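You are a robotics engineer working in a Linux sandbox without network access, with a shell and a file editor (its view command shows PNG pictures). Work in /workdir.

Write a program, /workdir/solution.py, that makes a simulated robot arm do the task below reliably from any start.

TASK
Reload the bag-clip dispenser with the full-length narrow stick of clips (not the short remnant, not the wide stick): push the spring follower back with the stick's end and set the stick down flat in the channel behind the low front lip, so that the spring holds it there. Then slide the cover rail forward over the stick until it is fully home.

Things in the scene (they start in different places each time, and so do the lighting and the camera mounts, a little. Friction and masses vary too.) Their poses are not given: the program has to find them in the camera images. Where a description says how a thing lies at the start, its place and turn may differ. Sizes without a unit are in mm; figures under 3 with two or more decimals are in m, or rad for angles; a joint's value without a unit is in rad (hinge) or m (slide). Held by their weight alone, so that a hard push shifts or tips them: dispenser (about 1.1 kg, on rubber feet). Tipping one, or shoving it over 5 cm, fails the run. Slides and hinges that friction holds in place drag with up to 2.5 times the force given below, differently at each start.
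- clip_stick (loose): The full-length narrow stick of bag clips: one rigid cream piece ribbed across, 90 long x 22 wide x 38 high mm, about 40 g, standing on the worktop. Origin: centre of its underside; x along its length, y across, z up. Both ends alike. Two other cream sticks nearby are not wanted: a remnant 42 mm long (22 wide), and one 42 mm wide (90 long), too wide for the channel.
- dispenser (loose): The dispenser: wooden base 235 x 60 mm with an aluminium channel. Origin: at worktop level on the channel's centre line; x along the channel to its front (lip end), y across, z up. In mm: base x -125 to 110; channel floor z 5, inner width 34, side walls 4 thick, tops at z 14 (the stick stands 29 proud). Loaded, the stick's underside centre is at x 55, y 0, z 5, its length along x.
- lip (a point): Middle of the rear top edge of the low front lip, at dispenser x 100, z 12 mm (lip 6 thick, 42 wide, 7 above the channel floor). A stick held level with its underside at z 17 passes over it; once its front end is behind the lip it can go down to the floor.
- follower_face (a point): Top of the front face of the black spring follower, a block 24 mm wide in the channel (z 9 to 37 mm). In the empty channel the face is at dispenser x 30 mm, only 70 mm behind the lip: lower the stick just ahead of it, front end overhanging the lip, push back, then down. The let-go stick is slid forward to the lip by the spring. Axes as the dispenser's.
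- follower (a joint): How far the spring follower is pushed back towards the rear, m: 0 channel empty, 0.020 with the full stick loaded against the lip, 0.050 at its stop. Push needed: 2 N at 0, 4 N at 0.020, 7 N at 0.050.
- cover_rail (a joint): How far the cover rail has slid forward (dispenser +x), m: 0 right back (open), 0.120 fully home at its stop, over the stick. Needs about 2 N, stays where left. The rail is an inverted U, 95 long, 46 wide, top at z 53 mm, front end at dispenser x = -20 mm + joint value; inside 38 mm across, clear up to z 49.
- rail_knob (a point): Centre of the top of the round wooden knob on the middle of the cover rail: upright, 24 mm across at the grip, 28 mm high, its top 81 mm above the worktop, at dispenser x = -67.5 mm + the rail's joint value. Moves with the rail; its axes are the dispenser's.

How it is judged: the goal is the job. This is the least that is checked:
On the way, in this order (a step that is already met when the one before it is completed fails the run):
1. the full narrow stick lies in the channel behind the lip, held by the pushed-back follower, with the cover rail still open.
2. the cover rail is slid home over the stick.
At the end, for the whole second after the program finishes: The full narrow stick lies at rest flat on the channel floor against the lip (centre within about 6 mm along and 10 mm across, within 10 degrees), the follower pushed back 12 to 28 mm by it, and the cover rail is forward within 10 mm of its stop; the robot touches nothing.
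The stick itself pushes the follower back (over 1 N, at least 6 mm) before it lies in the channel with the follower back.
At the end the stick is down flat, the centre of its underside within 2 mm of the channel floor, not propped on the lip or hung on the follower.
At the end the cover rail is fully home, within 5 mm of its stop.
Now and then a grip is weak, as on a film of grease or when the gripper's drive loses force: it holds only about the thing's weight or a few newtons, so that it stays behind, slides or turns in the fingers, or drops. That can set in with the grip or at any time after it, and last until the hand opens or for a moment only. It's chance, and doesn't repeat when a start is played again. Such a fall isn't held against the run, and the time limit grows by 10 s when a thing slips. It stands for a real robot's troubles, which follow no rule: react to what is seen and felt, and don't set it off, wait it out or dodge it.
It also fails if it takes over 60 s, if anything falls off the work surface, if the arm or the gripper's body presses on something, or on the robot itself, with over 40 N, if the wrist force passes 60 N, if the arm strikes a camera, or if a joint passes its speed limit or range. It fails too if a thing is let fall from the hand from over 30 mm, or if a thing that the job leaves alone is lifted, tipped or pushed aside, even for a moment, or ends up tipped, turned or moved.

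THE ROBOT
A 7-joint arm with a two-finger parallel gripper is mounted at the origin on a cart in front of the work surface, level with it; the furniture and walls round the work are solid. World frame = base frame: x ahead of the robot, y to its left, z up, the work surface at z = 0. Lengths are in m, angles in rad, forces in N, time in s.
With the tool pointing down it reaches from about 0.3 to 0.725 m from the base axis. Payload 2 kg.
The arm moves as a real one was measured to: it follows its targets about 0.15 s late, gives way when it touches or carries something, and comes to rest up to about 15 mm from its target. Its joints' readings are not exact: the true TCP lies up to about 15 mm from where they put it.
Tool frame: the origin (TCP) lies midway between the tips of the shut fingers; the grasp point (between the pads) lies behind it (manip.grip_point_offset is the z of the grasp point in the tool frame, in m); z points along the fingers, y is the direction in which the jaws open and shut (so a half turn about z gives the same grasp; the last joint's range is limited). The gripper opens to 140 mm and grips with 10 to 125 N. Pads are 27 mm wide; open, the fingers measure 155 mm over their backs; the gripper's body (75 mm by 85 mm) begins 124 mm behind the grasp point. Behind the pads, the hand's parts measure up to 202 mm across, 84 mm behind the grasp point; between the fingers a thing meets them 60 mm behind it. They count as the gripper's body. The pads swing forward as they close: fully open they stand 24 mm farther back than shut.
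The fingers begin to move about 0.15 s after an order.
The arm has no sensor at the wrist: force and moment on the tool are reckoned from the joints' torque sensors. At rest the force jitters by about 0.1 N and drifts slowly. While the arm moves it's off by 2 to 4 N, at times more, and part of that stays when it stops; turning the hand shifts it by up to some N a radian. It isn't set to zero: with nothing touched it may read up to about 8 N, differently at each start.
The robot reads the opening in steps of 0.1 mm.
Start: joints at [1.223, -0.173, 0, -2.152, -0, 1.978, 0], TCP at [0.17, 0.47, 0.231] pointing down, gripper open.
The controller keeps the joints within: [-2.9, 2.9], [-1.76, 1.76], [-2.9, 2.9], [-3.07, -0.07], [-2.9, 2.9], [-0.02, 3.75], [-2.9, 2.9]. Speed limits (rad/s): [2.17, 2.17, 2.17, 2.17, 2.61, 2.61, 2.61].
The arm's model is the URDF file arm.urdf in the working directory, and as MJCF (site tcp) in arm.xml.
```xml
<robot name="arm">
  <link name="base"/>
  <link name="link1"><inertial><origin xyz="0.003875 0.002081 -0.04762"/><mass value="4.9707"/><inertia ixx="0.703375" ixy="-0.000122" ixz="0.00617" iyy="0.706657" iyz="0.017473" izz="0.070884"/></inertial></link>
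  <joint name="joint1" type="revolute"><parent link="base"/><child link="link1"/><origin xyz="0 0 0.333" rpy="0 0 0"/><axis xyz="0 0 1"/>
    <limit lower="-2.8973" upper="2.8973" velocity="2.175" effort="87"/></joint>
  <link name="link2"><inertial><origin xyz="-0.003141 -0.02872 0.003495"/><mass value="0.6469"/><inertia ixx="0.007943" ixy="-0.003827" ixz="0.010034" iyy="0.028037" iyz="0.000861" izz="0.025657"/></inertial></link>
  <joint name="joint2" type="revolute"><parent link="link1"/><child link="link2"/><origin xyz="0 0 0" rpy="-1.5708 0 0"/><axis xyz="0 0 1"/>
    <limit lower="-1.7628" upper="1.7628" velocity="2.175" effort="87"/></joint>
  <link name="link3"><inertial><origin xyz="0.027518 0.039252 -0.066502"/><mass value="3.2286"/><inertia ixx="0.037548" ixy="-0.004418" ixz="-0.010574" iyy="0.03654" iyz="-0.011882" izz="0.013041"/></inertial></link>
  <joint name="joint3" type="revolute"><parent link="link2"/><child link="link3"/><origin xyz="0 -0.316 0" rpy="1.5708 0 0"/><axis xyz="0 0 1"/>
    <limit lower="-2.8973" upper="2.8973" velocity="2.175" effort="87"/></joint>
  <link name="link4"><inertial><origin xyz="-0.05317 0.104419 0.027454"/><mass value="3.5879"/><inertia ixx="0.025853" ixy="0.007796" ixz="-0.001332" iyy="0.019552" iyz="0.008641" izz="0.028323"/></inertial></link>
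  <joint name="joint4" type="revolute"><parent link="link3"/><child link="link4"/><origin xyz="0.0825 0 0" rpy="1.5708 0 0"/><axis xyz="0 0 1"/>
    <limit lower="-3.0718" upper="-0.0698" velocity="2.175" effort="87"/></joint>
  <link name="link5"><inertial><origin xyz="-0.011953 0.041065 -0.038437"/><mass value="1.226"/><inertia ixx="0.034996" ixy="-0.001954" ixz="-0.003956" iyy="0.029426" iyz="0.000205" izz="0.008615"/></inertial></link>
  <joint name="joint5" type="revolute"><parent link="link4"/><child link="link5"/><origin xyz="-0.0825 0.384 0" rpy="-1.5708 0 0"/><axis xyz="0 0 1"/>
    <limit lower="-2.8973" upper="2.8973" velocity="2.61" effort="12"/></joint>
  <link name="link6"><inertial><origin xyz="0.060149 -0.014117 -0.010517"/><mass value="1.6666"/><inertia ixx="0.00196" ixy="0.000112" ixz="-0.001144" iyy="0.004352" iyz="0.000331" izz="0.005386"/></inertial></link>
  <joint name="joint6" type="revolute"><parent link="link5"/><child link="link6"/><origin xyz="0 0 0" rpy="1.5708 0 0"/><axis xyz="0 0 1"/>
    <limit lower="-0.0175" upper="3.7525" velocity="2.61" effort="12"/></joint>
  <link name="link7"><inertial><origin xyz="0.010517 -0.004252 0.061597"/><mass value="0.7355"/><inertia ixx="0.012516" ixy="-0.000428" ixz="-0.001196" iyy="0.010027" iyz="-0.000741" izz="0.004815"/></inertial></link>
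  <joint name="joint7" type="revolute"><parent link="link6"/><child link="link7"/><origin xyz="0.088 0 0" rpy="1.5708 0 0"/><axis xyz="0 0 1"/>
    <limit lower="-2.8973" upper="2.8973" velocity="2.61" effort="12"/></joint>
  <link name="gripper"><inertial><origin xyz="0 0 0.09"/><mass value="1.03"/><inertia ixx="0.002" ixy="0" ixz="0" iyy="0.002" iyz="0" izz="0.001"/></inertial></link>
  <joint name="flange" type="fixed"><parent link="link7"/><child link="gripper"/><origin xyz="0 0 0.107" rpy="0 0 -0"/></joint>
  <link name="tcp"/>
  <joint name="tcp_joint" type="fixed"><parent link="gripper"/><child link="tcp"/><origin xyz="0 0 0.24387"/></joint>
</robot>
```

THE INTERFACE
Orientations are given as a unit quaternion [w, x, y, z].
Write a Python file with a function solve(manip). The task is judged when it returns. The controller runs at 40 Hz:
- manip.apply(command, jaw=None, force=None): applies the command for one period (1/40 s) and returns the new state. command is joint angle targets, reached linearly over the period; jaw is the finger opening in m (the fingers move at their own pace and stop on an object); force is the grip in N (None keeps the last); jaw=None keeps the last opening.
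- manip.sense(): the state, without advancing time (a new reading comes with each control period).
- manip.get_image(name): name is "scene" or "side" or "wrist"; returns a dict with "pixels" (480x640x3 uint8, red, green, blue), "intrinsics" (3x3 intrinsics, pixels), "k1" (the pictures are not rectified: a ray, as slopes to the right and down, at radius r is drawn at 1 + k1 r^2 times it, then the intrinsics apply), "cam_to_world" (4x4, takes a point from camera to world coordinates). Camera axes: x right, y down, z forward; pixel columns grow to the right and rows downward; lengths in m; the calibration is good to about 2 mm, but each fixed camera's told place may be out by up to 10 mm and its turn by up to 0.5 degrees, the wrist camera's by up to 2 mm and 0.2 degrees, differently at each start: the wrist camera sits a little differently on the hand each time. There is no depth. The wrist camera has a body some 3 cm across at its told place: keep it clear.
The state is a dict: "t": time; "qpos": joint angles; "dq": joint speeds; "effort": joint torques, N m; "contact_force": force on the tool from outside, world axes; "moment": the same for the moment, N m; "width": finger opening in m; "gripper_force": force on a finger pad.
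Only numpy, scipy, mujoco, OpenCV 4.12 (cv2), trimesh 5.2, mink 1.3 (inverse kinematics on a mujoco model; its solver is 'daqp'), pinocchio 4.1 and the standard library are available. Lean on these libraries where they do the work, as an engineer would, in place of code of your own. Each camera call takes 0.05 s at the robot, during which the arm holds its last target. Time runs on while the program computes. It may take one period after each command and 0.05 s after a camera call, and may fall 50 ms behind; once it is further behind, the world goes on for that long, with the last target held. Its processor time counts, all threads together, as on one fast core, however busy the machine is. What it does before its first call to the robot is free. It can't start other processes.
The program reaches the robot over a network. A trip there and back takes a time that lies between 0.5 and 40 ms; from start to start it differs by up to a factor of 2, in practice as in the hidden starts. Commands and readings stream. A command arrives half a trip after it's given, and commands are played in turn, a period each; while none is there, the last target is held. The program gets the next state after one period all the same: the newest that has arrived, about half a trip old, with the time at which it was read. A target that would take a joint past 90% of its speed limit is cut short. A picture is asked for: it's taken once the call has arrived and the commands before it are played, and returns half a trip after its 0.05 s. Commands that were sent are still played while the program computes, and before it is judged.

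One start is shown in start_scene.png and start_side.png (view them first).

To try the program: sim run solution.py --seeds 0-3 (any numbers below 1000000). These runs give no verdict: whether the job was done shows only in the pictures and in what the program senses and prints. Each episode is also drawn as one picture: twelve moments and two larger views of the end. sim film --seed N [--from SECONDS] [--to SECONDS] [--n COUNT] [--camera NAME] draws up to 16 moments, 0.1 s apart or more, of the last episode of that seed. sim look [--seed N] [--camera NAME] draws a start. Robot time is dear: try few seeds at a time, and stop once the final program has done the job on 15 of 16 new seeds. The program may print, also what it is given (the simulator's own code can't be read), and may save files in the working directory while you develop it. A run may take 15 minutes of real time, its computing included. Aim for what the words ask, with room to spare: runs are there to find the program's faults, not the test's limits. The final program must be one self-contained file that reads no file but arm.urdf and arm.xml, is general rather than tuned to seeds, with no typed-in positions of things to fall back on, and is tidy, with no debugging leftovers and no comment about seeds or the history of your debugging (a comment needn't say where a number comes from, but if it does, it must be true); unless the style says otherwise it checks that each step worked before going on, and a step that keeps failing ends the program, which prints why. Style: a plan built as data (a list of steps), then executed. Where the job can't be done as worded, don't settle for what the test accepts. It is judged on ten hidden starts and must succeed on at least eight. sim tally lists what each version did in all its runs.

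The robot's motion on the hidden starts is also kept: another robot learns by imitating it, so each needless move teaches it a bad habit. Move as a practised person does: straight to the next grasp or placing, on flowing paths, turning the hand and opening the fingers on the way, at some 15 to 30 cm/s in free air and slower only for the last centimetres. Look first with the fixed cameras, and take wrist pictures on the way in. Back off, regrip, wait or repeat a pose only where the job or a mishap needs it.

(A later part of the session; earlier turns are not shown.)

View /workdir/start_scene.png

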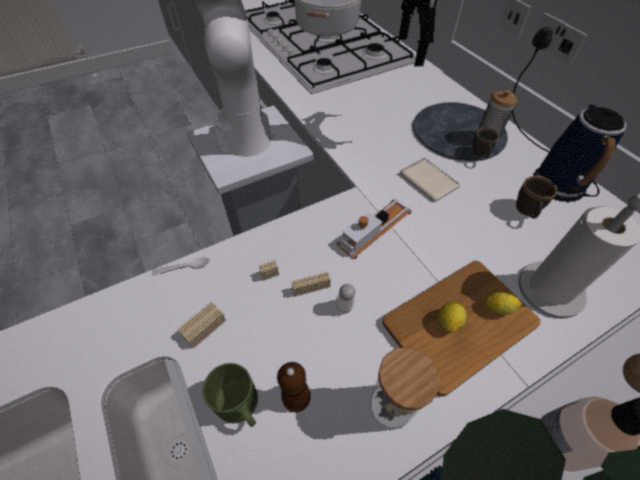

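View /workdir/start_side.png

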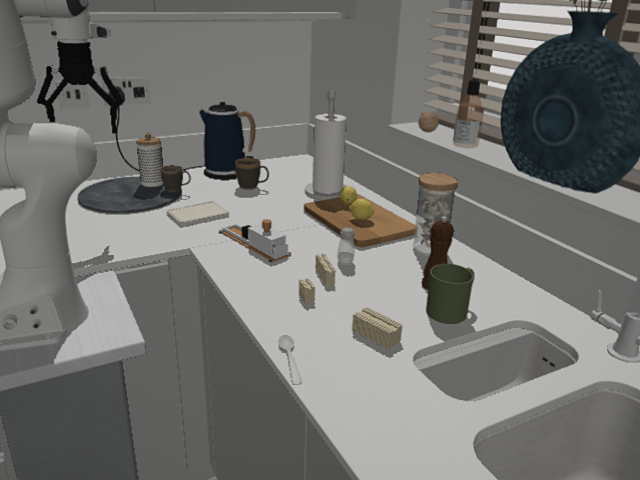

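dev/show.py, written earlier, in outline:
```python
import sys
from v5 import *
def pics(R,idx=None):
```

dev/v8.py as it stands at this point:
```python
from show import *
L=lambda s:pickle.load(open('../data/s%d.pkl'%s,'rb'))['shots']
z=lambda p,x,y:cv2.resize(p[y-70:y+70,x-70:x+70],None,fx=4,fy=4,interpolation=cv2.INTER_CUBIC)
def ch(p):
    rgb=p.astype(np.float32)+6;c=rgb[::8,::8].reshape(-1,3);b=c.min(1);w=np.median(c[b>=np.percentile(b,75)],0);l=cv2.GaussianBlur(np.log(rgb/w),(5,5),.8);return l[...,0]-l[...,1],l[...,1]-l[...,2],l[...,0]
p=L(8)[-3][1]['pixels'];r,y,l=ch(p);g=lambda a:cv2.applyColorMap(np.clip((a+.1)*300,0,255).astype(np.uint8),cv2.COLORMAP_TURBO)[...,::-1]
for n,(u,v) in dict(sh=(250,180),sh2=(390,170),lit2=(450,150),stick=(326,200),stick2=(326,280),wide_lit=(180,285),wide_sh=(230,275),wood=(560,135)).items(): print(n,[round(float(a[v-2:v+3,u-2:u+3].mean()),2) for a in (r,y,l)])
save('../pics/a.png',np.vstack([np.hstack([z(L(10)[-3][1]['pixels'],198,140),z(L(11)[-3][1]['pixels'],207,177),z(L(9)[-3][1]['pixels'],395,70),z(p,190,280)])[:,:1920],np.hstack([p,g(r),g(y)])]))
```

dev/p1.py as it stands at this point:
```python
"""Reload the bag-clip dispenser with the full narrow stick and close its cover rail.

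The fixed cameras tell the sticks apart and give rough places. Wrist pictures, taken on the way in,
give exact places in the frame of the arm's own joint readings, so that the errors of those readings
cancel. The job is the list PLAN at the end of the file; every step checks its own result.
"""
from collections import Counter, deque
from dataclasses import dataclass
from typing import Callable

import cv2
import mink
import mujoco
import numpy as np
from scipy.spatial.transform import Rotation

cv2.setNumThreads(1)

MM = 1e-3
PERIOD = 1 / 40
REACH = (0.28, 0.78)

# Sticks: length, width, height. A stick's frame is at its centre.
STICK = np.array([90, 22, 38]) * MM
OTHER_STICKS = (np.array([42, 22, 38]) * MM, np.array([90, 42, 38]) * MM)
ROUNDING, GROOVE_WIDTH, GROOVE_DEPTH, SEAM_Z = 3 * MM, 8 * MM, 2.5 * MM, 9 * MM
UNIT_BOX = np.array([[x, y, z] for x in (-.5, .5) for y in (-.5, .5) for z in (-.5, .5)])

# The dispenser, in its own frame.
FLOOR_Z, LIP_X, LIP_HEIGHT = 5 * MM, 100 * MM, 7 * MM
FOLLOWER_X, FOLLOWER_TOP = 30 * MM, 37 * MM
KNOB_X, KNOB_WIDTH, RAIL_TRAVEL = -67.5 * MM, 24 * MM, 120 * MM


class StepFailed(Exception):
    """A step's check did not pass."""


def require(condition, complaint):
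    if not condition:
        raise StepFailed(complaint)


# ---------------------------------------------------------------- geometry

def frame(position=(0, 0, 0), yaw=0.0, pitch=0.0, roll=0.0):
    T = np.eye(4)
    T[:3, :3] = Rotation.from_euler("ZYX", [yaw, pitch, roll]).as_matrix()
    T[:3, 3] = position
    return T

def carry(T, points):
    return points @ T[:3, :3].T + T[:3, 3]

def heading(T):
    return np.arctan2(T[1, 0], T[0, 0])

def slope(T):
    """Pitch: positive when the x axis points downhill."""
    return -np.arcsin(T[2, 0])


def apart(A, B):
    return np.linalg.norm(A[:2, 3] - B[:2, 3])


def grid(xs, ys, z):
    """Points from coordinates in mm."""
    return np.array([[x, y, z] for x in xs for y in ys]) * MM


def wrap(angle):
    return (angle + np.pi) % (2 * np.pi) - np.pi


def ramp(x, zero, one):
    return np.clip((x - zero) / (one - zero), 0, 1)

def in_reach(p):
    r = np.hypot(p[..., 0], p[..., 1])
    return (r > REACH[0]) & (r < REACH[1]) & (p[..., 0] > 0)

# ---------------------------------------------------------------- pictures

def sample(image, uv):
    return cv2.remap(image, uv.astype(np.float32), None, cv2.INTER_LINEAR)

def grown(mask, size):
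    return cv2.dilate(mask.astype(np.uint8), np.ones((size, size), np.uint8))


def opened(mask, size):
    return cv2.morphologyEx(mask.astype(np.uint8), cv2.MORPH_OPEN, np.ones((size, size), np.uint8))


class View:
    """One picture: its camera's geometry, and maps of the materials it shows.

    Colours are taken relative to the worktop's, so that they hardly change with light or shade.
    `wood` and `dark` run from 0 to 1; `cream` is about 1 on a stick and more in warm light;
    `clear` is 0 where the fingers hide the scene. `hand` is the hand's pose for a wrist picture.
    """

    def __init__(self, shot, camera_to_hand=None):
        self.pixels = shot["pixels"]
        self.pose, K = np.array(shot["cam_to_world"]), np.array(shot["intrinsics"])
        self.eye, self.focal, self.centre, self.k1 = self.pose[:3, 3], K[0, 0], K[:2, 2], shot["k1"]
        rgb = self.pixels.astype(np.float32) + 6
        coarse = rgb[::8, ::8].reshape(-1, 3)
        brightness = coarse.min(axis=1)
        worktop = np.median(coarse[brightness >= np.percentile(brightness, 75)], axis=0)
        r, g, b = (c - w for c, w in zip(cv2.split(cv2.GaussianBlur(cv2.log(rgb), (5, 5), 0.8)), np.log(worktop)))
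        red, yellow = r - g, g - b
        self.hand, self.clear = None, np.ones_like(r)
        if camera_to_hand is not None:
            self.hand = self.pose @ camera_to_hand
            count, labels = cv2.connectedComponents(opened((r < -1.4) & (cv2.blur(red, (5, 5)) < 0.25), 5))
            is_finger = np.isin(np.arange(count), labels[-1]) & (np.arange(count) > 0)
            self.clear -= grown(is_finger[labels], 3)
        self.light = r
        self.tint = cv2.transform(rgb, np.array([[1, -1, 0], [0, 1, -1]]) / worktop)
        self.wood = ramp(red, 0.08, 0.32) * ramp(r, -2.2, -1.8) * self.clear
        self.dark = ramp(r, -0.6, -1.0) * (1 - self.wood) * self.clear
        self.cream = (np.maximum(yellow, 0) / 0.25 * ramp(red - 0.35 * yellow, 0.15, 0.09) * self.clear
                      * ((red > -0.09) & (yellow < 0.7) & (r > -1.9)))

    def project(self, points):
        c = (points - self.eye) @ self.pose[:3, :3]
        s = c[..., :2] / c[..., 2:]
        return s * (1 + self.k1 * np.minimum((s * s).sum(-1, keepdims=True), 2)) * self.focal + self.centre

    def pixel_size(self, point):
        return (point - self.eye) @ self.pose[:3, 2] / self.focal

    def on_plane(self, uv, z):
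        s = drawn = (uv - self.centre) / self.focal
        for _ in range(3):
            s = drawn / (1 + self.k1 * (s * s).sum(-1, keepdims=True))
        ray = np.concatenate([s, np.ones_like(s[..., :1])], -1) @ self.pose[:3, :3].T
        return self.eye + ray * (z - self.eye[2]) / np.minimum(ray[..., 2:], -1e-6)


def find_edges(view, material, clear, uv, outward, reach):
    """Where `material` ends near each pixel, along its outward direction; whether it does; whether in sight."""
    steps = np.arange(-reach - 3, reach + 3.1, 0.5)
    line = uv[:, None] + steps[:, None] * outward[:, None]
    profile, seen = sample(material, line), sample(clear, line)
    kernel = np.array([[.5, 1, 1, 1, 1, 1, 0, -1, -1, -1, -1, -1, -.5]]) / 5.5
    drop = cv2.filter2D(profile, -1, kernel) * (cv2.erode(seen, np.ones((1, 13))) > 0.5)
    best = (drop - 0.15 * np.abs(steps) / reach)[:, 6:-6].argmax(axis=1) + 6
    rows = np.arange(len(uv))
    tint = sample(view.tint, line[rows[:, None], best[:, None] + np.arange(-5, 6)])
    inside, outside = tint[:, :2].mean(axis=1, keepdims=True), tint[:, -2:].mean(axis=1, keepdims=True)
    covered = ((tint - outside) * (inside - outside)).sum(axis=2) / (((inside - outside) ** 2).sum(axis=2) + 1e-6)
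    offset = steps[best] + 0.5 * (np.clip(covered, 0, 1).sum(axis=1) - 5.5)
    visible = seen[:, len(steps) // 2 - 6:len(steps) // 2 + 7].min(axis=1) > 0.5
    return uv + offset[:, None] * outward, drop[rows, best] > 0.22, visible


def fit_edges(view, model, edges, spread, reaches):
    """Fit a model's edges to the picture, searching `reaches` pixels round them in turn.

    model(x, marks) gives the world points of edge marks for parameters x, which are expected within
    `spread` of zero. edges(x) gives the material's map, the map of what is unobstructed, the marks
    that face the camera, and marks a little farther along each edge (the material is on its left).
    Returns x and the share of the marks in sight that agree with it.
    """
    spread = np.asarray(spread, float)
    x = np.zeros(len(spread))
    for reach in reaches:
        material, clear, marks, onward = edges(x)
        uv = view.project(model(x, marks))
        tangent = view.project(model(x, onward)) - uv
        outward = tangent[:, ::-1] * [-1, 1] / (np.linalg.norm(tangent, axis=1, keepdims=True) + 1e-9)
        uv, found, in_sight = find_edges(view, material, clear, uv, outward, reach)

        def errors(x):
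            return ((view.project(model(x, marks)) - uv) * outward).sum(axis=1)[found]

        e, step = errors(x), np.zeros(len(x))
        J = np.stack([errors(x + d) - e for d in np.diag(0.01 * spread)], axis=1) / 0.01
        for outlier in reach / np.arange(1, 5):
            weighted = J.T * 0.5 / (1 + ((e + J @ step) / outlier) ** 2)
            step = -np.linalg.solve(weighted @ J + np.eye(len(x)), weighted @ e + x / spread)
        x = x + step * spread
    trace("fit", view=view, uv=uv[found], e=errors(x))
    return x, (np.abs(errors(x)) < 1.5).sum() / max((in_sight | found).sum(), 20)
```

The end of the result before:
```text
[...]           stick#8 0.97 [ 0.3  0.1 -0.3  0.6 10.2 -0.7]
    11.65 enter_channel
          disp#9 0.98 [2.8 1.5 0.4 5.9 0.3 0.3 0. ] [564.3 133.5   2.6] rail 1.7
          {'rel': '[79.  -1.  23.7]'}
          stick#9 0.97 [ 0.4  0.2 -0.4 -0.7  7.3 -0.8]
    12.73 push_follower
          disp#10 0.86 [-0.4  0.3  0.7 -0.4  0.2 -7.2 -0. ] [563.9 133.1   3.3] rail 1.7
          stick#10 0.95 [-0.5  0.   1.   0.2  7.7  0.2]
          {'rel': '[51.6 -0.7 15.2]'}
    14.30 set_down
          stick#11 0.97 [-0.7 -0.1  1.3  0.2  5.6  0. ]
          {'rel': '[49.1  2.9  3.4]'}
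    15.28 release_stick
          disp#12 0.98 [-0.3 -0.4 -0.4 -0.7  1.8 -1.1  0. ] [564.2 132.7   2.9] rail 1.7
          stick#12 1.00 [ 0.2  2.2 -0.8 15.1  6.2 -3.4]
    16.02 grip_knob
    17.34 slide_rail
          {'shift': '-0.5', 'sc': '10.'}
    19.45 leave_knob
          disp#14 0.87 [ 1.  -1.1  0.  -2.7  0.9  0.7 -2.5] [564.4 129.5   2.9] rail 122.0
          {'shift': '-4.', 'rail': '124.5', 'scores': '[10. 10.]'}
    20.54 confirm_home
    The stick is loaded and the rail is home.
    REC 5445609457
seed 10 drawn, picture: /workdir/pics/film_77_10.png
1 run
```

```bash
cd /workdir/dev; cat > v8.py <<'E'
from show import *
L=lambda s:pickle.load(open('../data/s%d.pkl'%s,'rb'))
S=L(9)['shots']
save('../pics/a.png',np.vstack(pics(L(8),[3,4,5,7,8,9])+[np.pad(np.hstack([S[i][1]['pixels'] for i in (5,7,9)]),((0,0),(0,180),(0,0))),plots(L(9))]))
E
python v8.py
```

View /workdir/pics/a.png

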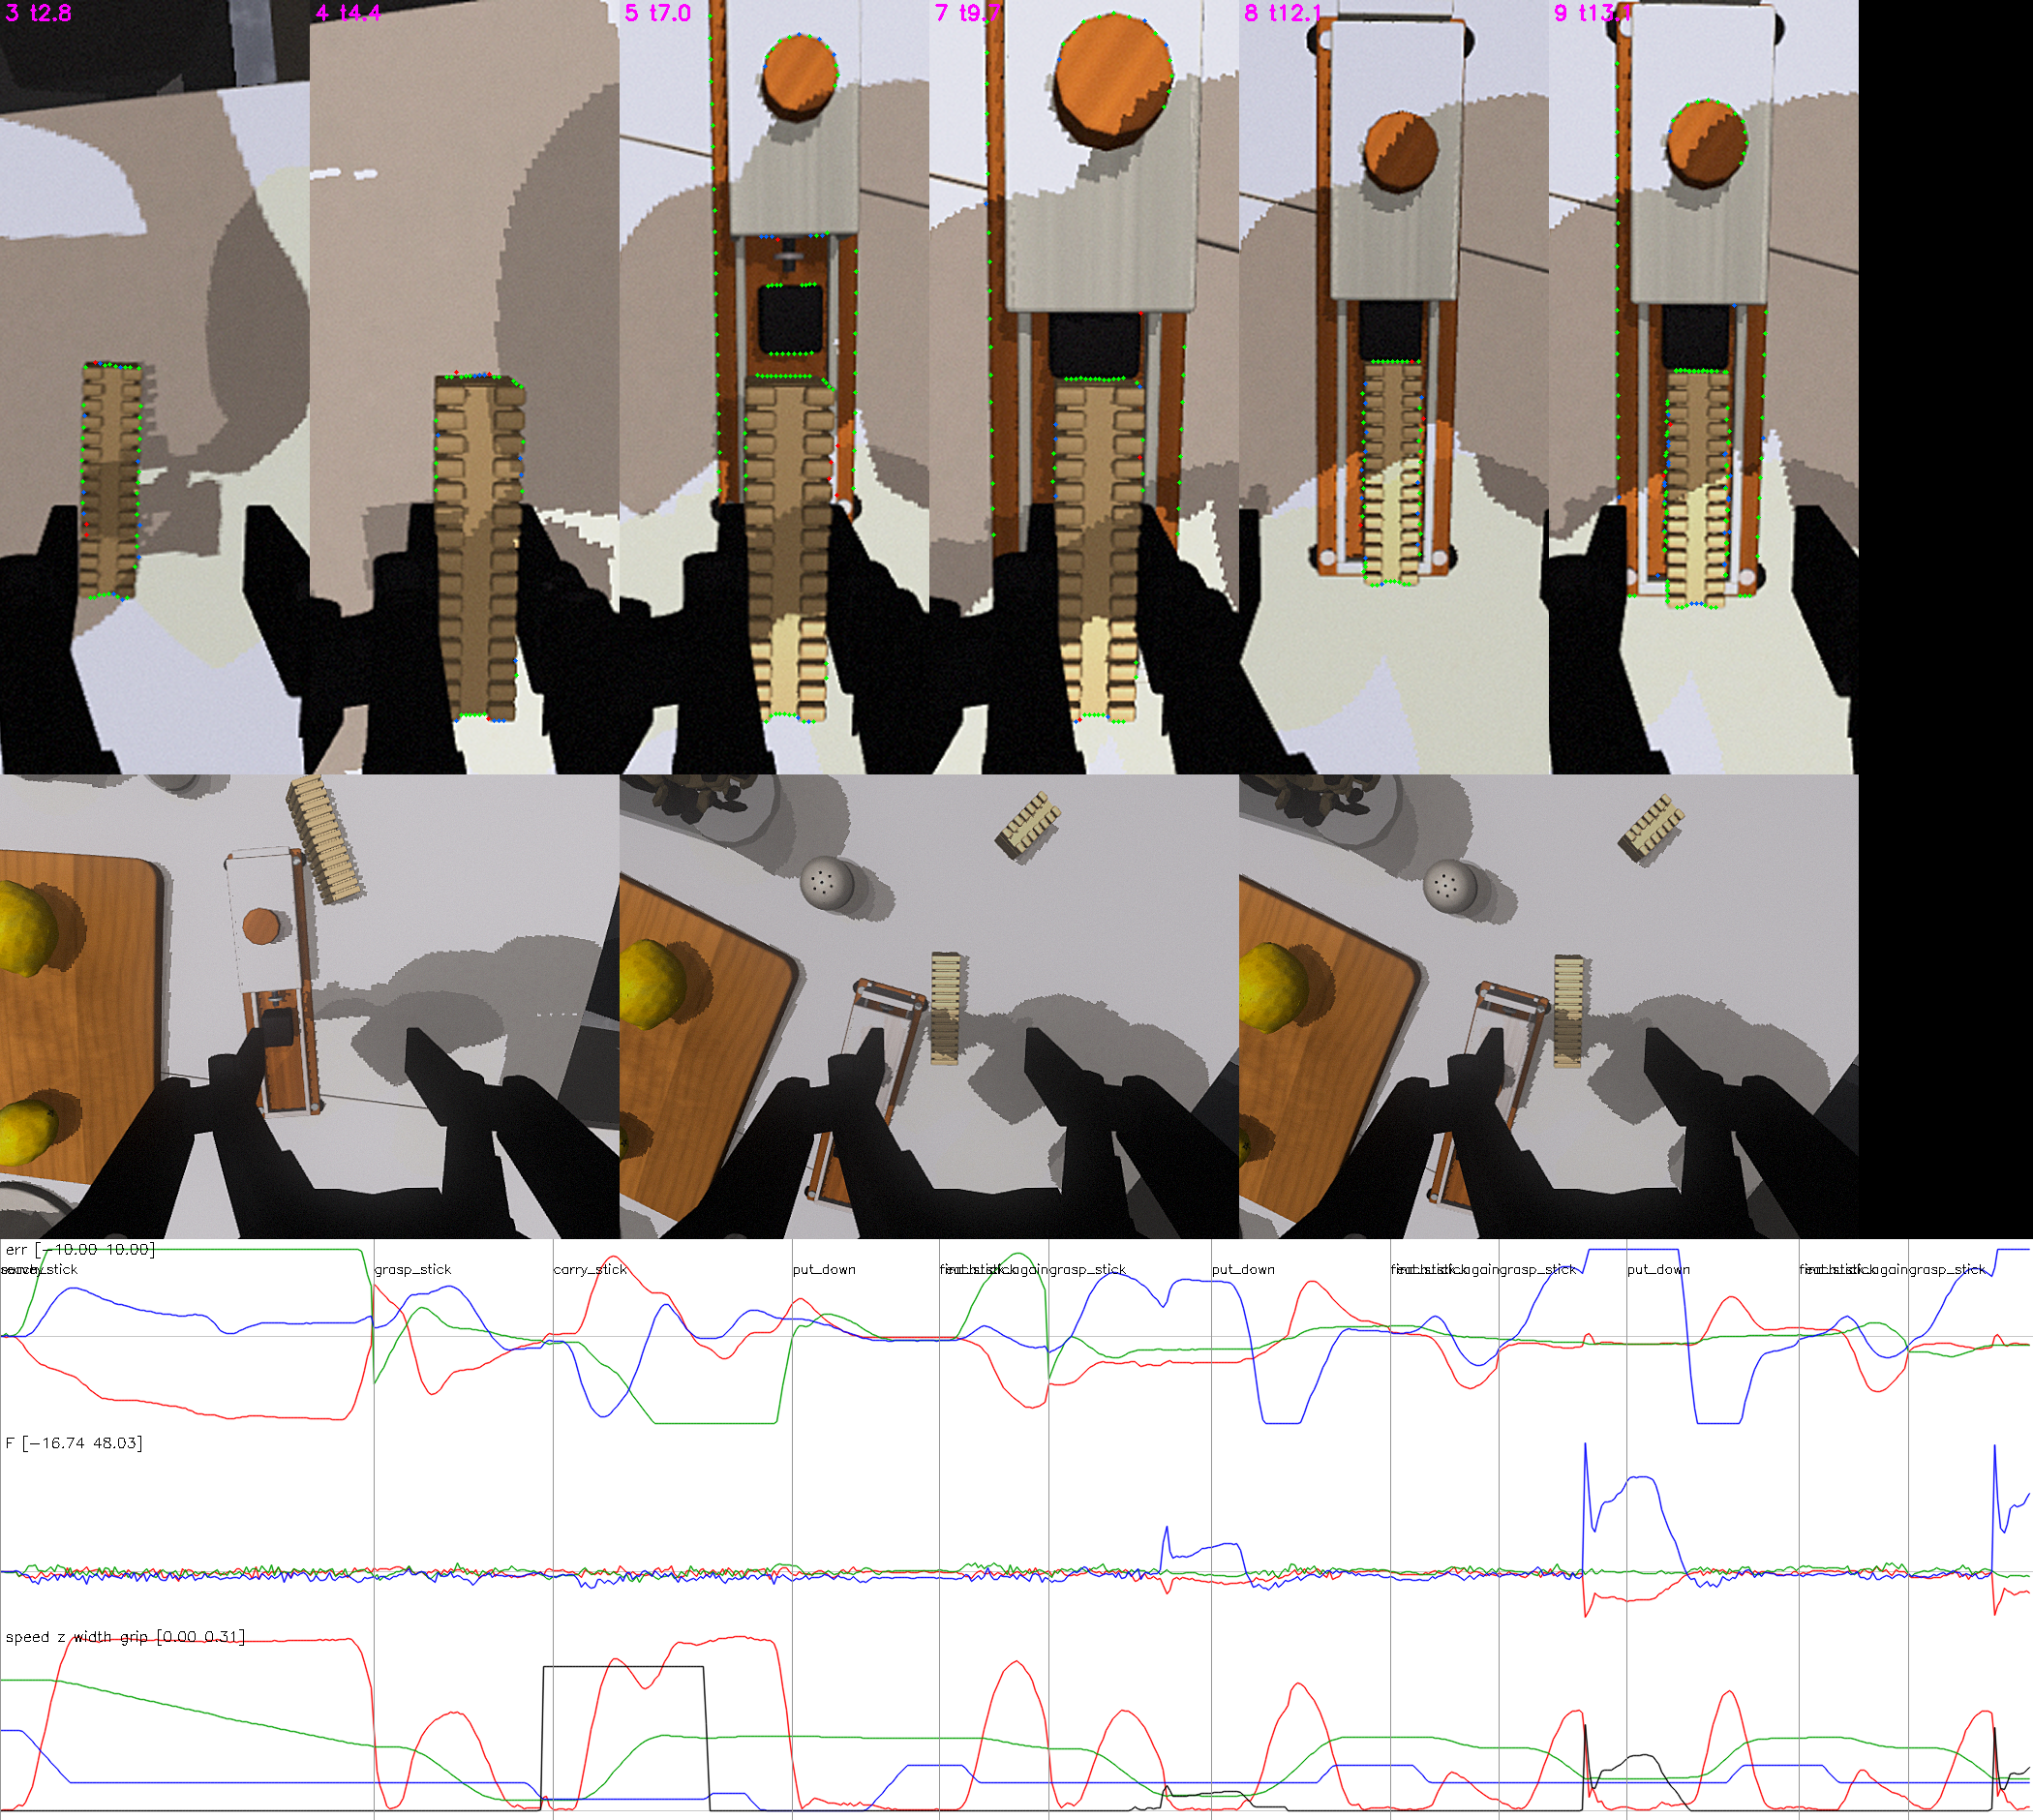

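```bash
cd /workdir/dev; cat > v13.py <<'E'
from show import *
import types,sys
np.set_printoptions(precision=1,suppress=True,linewidth=220)
def mod(log):
    src=''.join(open(f).read() for f in('p1.py','p2.py','p3.py'))
    if log: src=src.replace("self.tint = cv2.transform(rgb, np.array([[1, -1, 0], [0, 1, -1]]) / worktop)","self.tint=cv2.merge([red,yellow])")
    S=types.ModuleType('S');sys.modules['S']=S;exec(src,S.__dict__);S.trace=lambda *a,**k:0;return S
for log in (0,1):
  S=mod(log);print()
  for s in range(12):
    R=pickle.load(open('../data/s%d.pkl'%s,'rb'));W=[x for x in R['shots'] if x[0]=='wrist'];W=[x for x in W if x[2]['t']>1]
    T0=fk(R['shots'][0][2]['qpos'])@S.TOOL_DOWN;c2h=np.linalg.inv(np.array([[0.0001,0.9786,0.2057,-0.0682],[-1,0.0001,-0.0003,0.0139],[-0.0003,-0.2057,0.9786,-0.2248],[0,0,0,1]]))@S.TOOL_DOWN
    v=S.View(W[0][1],c2h);g=[T for T in S.stick_guesses(v,S.STANDING) if S.apart(T,v.hand)<.05]
    if not g: print(s,'none');continue
    T,a=S.fit_stick(v,g[0],[.01,.01,.008,.1,.01,.01],(8,4,3));o=[T[2,3]*1e3-19]
    v=S.View(W[1][1],c2h);c=S.carry(np.linalg.inv(v.hand),T[:3,3])*[1,0,1];T,a2=S.fit_stick(v,v.hand@S.frame(c),[.004,.003,.01,.01,.005,.005]);o.append(T[2,3]*1e3-19);h=np.linalg.inv(v.hand)@T
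    for x in W[2:4]:
        if abs(x[2]['width']-.02)<.002:
            v=S.View(x[1],c2h);U,_=S.fit_stick(v,v.hand@h,[.01,.001,.005,.005,.06,.005]);o.append((np.linalg.inv(v.hand@h)@U)[2,3]*1e3)
    print(s,'%.2f %.2f'%(a,a2),np.array(o))
R=pickle.load(open('../data/s9.pkl','rb'));F=np.array([x[1]['contact_force'][2] for x in R['states']]);print([R['ticks'][i]['hand'][2,3]*1e3 for i in (F.argmax()+6,len(F)-1)])
E
python v13.py
```

```text

0 0.98 1.00 [0.8 2.5 0.1 0.3]
1 1.00 0.98 [-1.2  1.2  0.1  0. ]
2 0.96 1.00 [-0.7  1.7  0.  -0.4]
3 1.00 0.97 [ 0.   1.6 -4.1 -4.6]
4 1.00 0.95 [-2.   0.8 -0.5 -0.4]
5 0.98 1.00 [-1.9  1.8 -0.2 -0.3]
6 1.00 1.00 [ 1.7  3.3 -0.1  0.1]
7 1.00 0.97 [ 0.3  2.  -0.1  0.3]
8 0.94 0.92 [-6.2  0.8  0.2  0.4]
9 1.00 1.00 [-0.   2.9]
10 1.00 0.97 [-0.   2.2]
11 0.96 0.97 [-6.   0.9]

0 1.00 1.00 [1.  2.5 0.1 0. ]
1 1.00 0.97 [-0.9  1.2  0.1  0.2]
2 0.96 1.00 [-1.   1.7  0.2 -0.2]
3 1.00 1.00 [-0.3  1.5 -3.9 -4.2]
4 1.00 1.00 [-1.7  0.4  0.  -0.1]
5 0.98 0.97 [-0.1  2.3 -0.5 -0.4]
6 1.00 1.00 [ 3.6  3.6 -0.5 -0.4]
7 1.00 0.97 [ 0.7  2.  -0.2 -0.3]
8 1.00 0.97 [-1.6  1.5 -0.2 -0.1]
9 1.00 1.00 [1.3 2.6]
10 1.00 0.97 [0.1 2.2]
11 1.00 0.95 [-6.3  1. ]
[np.float64(55.77822054261955), np.float64(55.53409763661818)]
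```

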